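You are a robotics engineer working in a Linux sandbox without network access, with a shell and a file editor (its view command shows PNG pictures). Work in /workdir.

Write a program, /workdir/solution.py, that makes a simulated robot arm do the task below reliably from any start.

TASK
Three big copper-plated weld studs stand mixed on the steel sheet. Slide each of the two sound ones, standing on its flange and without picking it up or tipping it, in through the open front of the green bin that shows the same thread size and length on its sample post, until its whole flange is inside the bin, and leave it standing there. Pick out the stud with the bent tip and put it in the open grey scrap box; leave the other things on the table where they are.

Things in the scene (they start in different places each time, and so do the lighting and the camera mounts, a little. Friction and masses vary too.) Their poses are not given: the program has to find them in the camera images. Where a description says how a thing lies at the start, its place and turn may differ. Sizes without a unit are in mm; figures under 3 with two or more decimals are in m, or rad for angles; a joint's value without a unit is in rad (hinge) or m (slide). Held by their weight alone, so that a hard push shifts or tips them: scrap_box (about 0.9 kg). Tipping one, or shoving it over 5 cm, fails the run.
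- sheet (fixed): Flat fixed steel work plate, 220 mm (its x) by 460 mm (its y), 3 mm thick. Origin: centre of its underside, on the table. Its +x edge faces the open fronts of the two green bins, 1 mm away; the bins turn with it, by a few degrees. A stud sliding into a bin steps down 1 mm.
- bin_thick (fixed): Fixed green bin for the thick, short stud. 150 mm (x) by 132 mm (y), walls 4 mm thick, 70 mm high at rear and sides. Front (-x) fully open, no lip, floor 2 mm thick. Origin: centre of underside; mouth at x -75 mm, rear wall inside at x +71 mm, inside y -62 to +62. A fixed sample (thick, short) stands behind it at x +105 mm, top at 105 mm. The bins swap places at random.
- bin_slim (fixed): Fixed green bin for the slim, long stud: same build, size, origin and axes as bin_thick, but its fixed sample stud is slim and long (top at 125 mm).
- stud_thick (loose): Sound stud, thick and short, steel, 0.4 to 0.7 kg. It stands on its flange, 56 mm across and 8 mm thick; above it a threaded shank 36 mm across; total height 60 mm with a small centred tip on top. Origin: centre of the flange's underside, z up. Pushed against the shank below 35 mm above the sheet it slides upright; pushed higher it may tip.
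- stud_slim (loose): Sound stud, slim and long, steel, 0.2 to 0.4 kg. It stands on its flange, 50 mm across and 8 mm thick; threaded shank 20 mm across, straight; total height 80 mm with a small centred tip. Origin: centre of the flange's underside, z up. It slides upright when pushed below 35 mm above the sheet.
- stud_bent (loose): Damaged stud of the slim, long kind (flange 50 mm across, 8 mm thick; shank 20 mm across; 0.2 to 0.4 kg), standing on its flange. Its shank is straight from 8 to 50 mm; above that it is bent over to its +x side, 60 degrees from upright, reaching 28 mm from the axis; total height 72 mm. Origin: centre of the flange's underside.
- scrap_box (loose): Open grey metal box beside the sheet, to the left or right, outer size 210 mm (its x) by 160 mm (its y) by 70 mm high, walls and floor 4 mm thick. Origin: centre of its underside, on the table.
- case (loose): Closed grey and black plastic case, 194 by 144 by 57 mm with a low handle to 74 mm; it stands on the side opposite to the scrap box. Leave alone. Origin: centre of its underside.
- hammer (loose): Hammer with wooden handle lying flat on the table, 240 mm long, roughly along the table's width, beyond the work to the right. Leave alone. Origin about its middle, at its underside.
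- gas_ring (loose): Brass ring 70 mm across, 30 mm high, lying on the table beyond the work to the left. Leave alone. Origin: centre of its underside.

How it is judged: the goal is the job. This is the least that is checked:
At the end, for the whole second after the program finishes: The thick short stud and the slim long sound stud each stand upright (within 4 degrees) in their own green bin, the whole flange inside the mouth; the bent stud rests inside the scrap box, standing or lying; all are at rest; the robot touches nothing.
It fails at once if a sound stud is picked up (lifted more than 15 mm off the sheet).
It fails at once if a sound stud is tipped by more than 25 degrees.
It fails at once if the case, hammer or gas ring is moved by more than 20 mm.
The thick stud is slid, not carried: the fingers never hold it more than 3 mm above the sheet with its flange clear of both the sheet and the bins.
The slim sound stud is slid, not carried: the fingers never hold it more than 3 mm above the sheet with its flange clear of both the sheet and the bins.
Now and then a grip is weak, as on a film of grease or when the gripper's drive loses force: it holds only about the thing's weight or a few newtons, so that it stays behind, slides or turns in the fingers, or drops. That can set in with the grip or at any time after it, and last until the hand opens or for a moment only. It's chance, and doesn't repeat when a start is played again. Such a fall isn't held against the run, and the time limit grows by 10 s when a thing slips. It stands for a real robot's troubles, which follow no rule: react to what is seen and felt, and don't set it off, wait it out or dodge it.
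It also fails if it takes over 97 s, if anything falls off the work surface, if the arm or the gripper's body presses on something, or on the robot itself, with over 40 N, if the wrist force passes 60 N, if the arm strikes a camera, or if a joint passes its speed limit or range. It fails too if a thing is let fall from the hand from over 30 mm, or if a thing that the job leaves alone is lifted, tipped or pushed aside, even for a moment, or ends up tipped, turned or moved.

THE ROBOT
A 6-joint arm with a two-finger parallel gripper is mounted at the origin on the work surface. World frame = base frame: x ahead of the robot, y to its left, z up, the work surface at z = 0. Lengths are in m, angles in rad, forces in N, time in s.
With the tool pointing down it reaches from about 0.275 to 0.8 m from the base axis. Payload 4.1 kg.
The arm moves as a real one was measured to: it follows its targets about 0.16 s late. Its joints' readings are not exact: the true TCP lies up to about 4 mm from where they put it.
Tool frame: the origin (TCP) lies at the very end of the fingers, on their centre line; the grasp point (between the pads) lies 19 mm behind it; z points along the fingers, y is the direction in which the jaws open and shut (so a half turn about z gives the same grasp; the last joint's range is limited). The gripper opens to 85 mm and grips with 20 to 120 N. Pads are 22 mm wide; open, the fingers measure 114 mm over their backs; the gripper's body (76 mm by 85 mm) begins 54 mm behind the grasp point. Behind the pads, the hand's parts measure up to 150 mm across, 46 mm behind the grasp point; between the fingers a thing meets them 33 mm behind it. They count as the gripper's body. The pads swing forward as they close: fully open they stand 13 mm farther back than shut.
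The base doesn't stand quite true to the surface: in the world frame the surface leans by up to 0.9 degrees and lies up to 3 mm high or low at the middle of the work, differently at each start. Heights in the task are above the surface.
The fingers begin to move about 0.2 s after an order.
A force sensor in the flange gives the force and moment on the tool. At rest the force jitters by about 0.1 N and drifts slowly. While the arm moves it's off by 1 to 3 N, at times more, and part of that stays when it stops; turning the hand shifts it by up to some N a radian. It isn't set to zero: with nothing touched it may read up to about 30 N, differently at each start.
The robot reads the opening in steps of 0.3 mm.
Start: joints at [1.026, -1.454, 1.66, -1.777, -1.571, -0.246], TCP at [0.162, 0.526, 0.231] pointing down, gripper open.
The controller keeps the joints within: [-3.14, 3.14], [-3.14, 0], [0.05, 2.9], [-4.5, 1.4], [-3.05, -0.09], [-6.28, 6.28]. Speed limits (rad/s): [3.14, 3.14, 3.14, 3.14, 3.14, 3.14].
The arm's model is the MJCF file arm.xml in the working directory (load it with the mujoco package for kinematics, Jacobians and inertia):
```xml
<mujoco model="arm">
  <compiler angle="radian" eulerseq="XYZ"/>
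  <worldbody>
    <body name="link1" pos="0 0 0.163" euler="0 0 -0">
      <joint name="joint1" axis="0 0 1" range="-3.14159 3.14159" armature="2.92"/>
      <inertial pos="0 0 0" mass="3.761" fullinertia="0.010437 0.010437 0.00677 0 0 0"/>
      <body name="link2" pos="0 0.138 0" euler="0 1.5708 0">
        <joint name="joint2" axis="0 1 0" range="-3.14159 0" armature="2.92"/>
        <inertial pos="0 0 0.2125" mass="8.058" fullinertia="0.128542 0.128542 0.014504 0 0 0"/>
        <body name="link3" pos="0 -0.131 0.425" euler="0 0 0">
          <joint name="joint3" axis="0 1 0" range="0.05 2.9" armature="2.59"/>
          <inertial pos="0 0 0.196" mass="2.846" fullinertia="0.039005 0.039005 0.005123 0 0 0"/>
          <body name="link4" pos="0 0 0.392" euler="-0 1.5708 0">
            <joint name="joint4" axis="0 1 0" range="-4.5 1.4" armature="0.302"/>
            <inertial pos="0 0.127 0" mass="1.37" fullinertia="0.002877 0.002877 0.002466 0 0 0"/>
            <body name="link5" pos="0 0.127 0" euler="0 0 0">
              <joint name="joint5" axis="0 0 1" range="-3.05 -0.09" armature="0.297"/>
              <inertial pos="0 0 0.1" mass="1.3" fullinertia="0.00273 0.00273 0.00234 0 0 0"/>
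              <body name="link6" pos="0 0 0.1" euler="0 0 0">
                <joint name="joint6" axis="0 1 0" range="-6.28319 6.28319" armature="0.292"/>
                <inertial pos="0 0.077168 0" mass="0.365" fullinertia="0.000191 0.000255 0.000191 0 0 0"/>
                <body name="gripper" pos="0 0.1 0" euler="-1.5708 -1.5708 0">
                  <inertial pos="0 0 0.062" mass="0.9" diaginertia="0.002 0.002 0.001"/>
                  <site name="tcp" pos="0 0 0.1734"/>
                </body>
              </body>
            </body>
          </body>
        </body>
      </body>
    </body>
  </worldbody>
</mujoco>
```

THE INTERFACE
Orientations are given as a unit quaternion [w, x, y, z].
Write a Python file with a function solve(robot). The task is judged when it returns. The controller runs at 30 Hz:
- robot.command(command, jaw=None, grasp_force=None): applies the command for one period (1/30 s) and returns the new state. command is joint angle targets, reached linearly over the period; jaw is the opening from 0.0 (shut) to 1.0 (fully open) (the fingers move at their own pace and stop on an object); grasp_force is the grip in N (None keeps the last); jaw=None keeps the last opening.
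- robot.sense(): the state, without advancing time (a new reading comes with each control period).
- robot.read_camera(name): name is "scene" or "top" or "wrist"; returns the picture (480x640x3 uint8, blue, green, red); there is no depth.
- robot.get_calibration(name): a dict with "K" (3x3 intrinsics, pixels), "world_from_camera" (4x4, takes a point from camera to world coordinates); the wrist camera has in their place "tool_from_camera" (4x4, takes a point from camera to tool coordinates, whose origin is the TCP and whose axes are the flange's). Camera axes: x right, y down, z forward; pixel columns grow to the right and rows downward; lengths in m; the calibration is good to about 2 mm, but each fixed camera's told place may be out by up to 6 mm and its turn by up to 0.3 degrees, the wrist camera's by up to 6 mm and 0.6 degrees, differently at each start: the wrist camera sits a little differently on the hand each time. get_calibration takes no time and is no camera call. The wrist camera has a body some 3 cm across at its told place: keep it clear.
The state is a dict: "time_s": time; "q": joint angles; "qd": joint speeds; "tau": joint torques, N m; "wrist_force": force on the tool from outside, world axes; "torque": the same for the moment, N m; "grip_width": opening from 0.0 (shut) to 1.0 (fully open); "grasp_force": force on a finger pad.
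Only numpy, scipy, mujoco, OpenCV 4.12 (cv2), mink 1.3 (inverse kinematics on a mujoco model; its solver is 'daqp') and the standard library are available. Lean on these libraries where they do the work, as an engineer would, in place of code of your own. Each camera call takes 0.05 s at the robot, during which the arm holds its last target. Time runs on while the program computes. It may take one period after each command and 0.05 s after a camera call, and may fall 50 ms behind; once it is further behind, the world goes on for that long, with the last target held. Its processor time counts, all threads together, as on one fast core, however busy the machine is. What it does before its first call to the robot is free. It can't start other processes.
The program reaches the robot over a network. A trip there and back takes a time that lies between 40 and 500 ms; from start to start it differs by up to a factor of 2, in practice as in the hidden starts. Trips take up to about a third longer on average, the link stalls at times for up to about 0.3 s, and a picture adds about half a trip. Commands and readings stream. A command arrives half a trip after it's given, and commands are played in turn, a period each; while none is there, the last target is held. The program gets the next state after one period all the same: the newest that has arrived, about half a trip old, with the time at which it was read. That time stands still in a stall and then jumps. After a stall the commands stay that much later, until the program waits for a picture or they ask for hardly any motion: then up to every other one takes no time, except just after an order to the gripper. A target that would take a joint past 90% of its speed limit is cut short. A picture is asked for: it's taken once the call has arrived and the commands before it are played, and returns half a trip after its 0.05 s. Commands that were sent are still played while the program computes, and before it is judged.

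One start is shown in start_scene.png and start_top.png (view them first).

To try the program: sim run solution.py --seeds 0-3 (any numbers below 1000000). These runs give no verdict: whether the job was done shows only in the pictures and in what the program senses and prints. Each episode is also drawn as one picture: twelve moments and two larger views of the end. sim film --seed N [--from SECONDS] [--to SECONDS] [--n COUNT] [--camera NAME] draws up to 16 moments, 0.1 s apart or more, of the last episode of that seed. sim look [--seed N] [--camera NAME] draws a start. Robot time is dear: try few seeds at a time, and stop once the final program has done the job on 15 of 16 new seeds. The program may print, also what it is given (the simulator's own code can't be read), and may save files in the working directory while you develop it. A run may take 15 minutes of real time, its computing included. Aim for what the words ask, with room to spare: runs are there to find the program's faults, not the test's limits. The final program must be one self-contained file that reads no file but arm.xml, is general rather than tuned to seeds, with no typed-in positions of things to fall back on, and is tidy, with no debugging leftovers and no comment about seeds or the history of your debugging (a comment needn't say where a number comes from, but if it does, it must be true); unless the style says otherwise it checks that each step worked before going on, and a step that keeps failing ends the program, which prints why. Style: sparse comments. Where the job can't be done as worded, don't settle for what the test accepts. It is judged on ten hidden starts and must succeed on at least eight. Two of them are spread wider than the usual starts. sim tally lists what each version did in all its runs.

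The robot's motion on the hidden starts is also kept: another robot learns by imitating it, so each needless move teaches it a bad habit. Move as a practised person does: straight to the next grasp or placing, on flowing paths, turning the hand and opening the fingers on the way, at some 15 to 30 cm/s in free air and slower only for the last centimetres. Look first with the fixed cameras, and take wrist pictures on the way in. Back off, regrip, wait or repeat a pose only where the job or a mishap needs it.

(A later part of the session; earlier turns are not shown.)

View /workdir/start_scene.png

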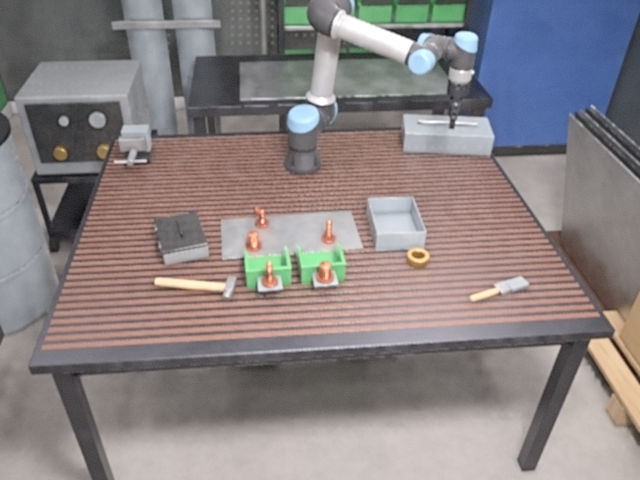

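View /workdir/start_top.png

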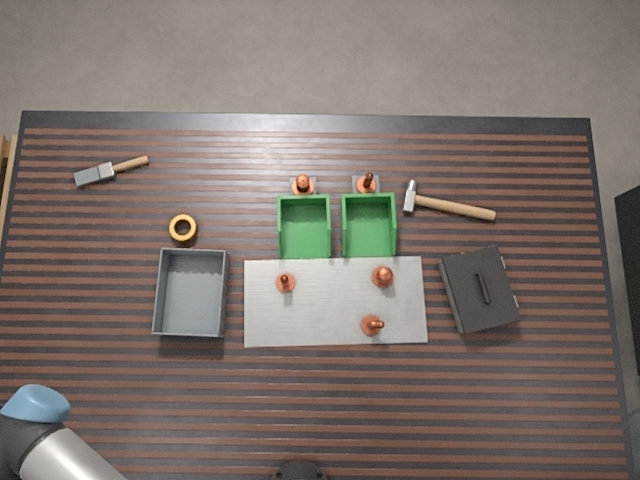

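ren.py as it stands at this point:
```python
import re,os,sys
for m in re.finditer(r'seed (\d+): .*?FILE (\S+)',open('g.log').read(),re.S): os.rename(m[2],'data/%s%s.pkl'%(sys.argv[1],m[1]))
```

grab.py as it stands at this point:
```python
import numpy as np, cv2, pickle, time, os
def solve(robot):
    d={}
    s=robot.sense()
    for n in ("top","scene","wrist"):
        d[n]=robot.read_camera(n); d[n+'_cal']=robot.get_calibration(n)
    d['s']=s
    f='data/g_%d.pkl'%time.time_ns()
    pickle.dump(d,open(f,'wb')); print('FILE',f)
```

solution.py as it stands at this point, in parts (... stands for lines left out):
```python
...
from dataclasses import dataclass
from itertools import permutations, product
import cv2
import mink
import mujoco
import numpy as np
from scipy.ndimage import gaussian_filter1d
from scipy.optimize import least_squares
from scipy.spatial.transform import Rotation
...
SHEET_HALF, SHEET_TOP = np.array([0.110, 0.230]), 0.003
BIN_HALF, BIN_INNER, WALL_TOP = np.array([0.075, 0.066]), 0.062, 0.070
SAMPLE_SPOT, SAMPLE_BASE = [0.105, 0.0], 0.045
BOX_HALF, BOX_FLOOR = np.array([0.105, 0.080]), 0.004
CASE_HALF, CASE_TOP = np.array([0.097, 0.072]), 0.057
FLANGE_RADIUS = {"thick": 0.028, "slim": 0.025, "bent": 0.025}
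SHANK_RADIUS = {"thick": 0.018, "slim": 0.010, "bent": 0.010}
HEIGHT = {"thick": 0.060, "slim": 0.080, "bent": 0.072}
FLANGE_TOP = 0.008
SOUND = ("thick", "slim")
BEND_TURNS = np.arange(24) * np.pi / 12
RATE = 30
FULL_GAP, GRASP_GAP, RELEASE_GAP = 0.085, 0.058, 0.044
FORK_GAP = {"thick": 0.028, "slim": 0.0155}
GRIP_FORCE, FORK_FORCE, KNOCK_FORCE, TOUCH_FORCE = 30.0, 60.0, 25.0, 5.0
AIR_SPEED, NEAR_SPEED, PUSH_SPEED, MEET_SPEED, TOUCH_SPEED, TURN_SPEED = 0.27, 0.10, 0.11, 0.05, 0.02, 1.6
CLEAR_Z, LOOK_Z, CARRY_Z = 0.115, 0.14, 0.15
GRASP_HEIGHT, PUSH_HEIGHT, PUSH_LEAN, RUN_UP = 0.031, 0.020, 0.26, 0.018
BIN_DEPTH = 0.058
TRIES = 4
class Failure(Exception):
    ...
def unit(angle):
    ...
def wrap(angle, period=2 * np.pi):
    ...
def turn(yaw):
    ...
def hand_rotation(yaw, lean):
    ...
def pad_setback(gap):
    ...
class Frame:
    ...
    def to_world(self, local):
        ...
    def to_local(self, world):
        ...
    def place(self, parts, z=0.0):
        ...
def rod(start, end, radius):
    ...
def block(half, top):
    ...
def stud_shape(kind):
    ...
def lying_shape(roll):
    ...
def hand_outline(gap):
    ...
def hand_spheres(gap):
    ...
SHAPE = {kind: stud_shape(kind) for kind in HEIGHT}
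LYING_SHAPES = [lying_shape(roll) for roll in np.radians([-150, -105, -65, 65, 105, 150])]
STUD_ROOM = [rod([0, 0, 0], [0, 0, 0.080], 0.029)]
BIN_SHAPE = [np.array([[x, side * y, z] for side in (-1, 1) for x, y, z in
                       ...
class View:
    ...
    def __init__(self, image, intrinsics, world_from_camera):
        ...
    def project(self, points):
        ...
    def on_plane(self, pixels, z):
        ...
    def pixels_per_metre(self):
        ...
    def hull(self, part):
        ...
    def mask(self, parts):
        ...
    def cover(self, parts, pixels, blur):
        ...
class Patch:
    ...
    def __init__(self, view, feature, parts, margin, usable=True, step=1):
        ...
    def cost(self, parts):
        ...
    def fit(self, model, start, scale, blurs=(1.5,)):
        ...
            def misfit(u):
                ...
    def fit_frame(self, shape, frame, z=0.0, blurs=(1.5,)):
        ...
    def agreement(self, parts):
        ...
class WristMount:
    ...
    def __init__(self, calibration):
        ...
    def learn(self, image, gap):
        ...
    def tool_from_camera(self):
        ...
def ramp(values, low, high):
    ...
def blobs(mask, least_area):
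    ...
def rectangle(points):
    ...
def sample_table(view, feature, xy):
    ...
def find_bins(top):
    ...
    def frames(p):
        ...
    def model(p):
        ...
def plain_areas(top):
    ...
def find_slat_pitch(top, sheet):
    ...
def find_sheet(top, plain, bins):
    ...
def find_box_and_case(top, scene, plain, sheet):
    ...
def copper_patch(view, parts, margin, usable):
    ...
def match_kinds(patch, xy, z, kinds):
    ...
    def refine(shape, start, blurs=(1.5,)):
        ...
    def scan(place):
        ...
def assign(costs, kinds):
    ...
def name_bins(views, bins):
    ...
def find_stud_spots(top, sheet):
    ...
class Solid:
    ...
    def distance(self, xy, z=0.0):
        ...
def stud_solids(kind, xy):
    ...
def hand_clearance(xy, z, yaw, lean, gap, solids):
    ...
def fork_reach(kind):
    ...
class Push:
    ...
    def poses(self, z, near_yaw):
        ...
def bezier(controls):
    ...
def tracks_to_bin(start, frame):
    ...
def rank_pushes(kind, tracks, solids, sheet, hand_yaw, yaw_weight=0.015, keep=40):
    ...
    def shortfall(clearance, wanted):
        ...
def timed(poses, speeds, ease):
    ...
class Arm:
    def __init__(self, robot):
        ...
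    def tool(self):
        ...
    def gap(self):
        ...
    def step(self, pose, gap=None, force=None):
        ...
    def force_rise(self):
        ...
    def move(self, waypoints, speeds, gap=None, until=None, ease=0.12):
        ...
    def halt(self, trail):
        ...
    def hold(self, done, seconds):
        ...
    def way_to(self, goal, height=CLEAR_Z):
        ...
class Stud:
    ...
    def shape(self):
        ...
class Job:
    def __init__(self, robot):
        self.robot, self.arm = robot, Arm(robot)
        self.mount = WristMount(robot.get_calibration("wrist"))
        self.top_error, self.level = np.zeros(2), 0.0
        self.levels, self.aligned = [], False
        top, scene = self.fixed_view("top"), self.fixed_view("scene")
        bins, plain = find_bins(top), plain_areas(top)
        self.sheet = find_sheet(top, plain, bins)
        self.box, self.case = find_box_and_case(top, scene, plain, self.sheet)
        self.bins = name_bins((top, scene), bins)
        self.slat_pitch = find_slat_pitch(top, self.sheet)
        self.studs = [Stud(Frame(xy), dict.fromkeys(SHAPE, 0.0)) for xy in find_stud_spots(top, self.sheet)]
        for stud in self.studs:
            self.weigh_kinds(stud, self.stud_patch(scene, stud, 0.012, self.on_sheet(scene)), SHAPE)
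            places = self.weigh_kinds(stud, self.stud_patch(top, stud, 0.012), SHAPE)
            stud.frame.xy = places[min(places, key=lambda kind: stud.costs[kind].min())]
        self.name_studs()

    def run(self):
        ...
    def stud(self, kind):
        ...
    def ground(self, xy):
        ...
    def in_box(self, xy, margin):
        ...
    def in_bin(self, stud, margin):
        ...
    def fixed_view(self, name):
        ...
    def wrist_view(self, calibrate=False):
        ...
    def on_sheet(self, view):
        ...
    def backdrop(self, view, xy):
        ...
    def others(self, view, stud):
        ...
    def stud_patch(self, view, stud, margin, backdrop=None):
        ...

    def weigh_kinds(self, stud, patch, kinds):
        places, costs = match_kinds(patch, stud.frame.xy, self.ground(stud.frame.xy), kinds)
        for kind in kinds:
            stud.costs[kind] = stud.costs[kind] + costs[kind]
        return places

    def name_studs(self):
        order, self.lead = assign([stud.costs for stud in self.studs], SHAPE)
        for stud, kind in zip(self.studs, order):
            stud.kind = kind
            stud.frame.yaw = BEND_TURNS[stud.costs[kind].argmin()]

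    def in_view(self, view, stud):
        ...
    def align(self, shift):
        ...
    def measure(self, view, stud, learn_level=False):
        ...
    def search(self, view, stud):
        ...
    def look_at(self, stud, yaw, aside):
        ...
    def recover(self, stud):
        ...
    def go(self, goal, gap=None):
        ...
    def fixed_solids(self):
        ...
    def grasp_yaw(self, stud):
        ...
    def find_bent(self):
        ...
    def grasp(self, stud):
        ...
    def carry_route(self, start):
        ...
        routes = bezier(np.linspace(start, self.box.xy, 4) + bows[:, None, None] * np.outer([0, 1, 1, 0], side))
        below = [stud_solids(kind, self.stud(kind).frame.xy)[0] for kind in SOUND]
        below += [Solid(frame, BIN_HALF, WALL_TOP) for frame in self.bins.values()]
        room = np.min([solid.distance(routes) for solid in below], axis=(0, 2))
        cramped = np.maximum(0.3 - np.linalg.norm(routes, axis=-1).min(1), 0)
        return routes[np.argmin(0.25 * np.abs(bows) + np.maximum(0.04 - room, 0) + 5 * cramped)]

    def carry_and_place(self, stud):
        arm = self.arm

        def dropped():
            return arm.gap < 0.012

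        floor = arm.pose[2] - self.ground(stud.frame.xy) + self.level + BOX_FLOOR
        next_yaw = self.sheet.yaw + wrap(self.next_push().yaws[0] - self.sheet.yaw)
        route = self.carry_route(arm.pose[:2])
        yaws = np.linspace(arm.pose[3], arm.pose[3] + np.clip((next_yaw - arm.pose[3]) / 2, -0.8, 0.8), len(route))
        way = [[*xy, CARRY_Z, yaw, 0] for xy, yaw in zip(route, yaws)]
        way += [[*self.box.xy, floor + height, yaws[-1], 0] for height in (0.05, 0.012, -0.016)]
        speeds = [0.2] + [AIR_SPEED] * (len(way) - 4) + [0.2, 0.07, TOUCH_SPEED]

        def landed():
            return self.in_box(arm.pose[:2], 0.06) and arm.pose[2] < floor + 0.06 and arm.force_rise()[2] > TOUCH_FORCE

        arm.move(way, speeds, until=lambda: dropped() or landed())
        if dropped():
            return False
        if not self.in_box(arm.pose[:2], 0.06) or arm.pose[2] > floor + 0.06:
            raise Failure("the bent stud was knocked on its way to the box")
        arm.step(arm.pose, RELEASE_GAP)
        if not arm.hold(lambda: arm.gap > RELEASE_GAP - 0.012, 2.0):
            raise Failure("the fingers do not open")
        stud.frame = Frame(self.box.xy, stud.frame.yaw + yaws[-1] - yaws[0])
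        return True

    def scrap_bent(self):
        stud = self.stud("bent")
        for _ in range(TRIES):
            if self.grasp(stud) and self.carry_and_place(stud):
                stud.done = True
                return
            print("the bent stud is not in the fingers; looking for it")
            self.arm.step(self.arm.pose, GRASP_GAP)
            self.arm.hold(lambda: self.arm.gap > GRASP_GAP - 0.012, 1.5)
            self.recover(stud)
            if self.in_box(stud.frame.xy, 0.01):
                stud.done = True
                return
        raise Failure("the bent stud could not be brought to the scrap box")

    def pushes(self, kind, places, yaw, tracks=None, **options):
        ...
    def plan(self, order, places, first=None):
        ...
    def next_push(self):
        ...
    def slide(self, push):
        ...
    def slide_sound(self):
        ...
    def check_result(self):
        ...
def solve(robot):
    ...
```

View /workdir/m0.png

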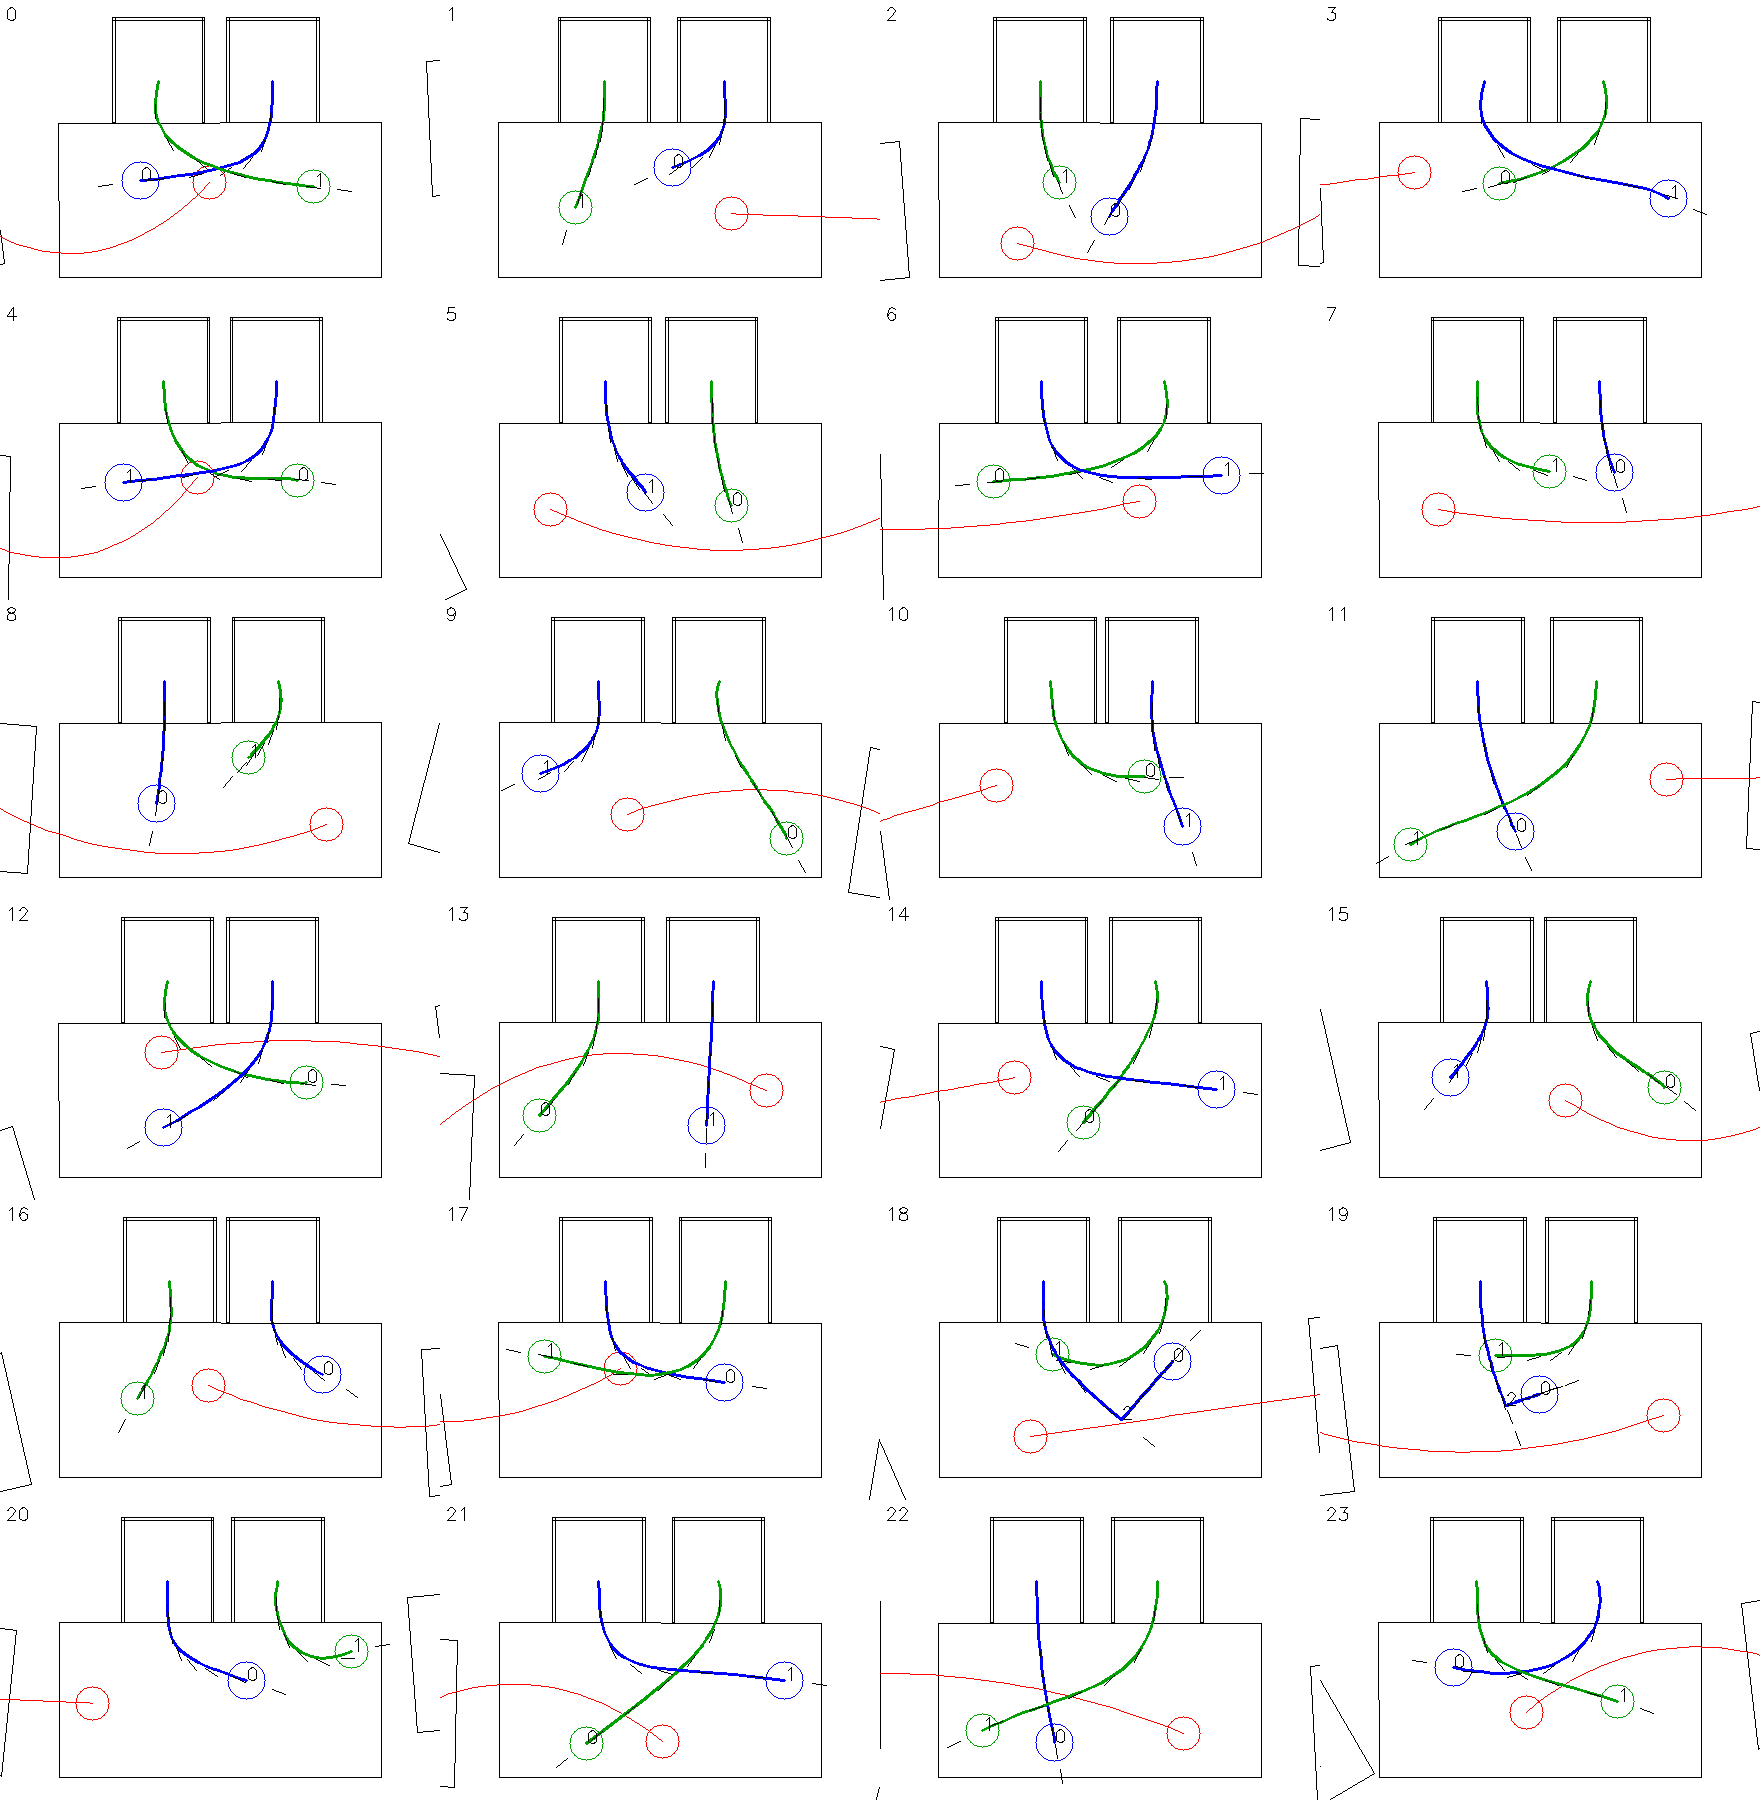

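```bash
cd /workdir; cat > dbg.py <<'E'


import pickle, time as _t
LOG={'steps':[],'views':[],'meas':[]}
def _wrap(cls,name,after):
    f=getattr(cls,name)
    def g(self,*a,**k):
        r=f(self,*a,**k);after(self,r,*a);return r
    setattr(cls,name,g)
def T(j): return '%.2f'%j.arm.state['time_s']
_wrap(Arm,'step',lambda s,r,*a:LOG['steps'].append((s.pose.copy(),dict(s.state))))
_wrap(Arm,'halt',lambda s,r,*a:print('%.2f'%s.state['time_s'],'halt',s.pose.round(4),s.force_rise().round(1)))
_m=Job.measure
def measure(self,view,stud,*a,**k):
    old=stud.frame.xy.copy();r=_m(self,view,stud,*a,**k);z=self.ground(stud.frame.xy)
    parts=stud.frame.place(stud.shape(),z);p=self.stud_patch(view,stud,.018)
    print(T(self),'measure',stud.kind,r,'shift',((stud.frame.xy-old)*1e3).round(1),'agree %.2f'%p.agreement(parts),'lvl %.1f'%(self.level*1e3),'bin',(self.bins[stud.kind].to_local(stud.frame.xy)*1e3).round(0) if stud.kind!='bent' else '')
    LOG['meas'].append((len(LOG['views'])-1,[view.hull(q) for q in parts],stud.kind,stud.frame.xy.copy(),stud.frame.yaw));return r
Job.measure=measure
def _s(s,r,view,st):
    print(T(s),'search',st.kind,r,st.frame.xy.round(3),round(st.frame.yaw,2),'lying' if st.lying_shape else 'standing')
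    if r: LOG['meas'].append((len(LOG['views'])-1,[view.hull(q) for q in st.frame.place(st.shape(),s.ground(st.frame.xy))],st.kind,st.frame.xy.copy(),st.frame.yaw))
_wrap(Job,'search',_s)
_wrap(Job,'name_studs',lambda s,r:print(T(s),'named',[(x.kind,(x.frame.xy*1e3).round().tolist()) for x in s.studs],'lead %.1f'%s.lead,'bend',round(np.degrees(s.stud('bent').frame.yaw))))
_wrap(Job,'grasp',lambda s,r,*a:print(T(s),'grasp',r,round(s.arm.gap*1e3,1),'top_err',(s.top_error*1e3).round(1)))
_wrap(Job,'carry_and_place',lambda s,r,*a:print(T(s),'placed',r))
class Spy:
    def __init__(s,r): s.r=r
    def __getattr__(s,n): return getattr(s.r,n)
    def read_camera(s,n):
        im=s.r.read_camera(n);LOG['views'].append((n,im,dict(s.r.sense()),s.r.get_calibration(n)));return im
_solve=solve
def solve(robot):
    try: _solve(Spy(robot))
    finally:
        f='data/g_%d.pkl'%_t.time_ns();pickle.dump(LOG,open(f,'wb'));print('FILE',f)
E
cat > go.sh <<'E'
cat solution.py dbg.py $2 > x.py; sim run x.py --seeds $1 > g.log; python ren.py r; grep -v FILE g.log
E
cat > show.py <<'E'
import pickle,cv2,numpy as np,sys
rows=[]
for i in sys.argv[1:]:
    L=pickle.load(open('data/r%s.pkl'%i,'rb'));ims=[v[1].copy() for v in L['views']]
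    for k,hs,*_ in L['meas']:
        for h in hs: cv2.polylines(ims[k],[np.int32(h*8)],True,(255,255,0),1,cv2.LINE_AA,3)
    for im,v in zip(ims,L['views']): cv2.putText(im,'%s %.1f'%(i,v[2]['time_s']),(5,30),0,1,(0,255,255),2)
    rows+=ims[2:]
rows+=[rows[0]*0]*(-len(rows)%4)
cv2.imwrite('m0.png',cv2.resize(np.vstack([np.hstack(rows[k:k+4]) for k in range(0,len(rows),4)]),None,fx=.75,fy=.75,interpolation=cv2.INTER_AREA))
E
bash go.sh 0-1; python show.py 0 1
```

View /workdir/m0.png

```text
seed 0: ran (32.02 s, 1.21 s of it while the program computed)
  peaks (forces smoothed over 0.04 s; joint_speed as a share of its limit): {'wrist_N': 37.16, 'joint_speed': 0.64}
  printed:
    0.00 named [('thick', [461.0, 15.0]), ('slim', [433.0, -231.0]), ('bent', [451.0, -84.0])] lead 7.9 bend 195
    3.84 named [('thick', [461.0, 15.0]), ('slim', [433.0, -231.0]), ('bent', [451.0, -84.0])] lead 84.7 bend 210
    3.84 measure thick True shift [-2.  0.] agree 0.96 lvl 0.0 bin [-161.  189.]
    3.84 measure bent True shift [0.  0.1] agree 0.91 lvl 0.0 bin 
    5.89 grasp True 18.9 top_err [-2.9 -3.8]
    6.83 halt [ 0.4532 -0.0792  0.1141  0.5226  0.    ] [1.  0.1 0.6]
    6.83 placed False
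    the bent stud is not in the fingers; looking for it
    8.40 search bent True [ 0.445 -0.082] 3.74 standing
    10.30 grasp True 18.9 top_err [-2.9 -3.8]
    14.49 halt [ 0.4631  0.3075  0.0381 -0.2044  0.    ] [-5.5 -2.8 34.5]
    14.89 placed True
    17.09 measure thick True shift [ 0.3 -5. ] agree 0.97 lvl 0.0 bin [-160.  184.]
    21.57 measure thick True shift [-2.1  1.4] agree 0.93 lvl 0.0 bin [-19.   1.]
    23.66 measure slim True shift [-3.6 -1.8] agree 0.98 lvl 0.0 bin [-171. -223.]
    28.98 measure slim True shift [-1.4  1. ] agree 0.79 lvl 0.0 bin [-18.   1.]
    30.38 measure thick True shift [4.3 0.2] agree 0.66 lvl 0.0 bin [-15.   2.]
    30.38 measure slim True shift [1.1 1.1] agree 0.88 lvl 0.0 bin [-17.   2.]
    30.38 search bent True [0.468 0.312] 2.9 standing
    done: both sound studs stand in their bins and the bent one is in the scrap box
seed 1: ran (26.16 s, 0.97 s of it while the program computed)
  peaks (forces smoothed over 0.04 s; joint_speed as a share of its limit): {'wrist_N': 25.51, 'joint_speed': 0.44}
  printed:
    0.00 named [('thick', [548.0, -58.0]), ('slim', [480.0, 76.0]), ('bent', [488.0, -147.0])] lead 1.3 bend 165
    3.28 named [('thick', [548.0, -58.0]), ('slim', [480.0, 76.0]), ('bent', [488.0, -147.0])] lead 39.4 bend 165
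    3.28 measure slim True shift [-0.  0.] agree 0.90 lvl 0.0 bin [-197.   41.]
    4.90 named [('thick', [554.0, -59.0]), ('slim', [486.0, 75.0]), ('bent', [494.0, -148.0])] lead 259.2 bend 150
    4.90 measure thick True shift [ 1.8 -3.7] agree 0.97 lvl 0.0 bin [-138.   70.]
    4.90 measure slim True shift [-0.6 -4. ] agree 0.89 lvl 0.0 bin [-198.   37.]
    4.90 measure bent True shift [ 2.8 -4.5] agree 0.90 lvl 0.0 bin 
    7.07 grasp True 18.9 top_err [-5.6  0.8]
    11.07 halt [ 0.505  -0.4531  0.0349 -0.7889  0.    ] [-3.4  3.8 26.1]
    11.47 placed True
    14.29 measure thick True shift [-0.1 -0.7] agree 0.96 lvl 0.0 bin [-138.   69.]
    17.62 measure thick True shift [-3.3  0.9] agree 0.82 lvl 0.0 bin [-20.   1.]
    19.95 measure slim True shift [0.5 1.4] agree 0.95 lvl 0.0 bin [-198.   39.]
    23.55 measure slim True shift [-2.8  0.5] agree 0.67 lvl 0.0 bin [-20.   1.]
    24.82 measure thick False shift [0. 0.] agree 0.47 lvl 0.0 bin [-20.   1.]
    stopped: the thick stud does not stand in its bin
seed 0 drawn, picture: /workdir/pics/film_32_0.png
seed 1 drawn, picture: /workdir/pics/film_32_1.png
2 run
```

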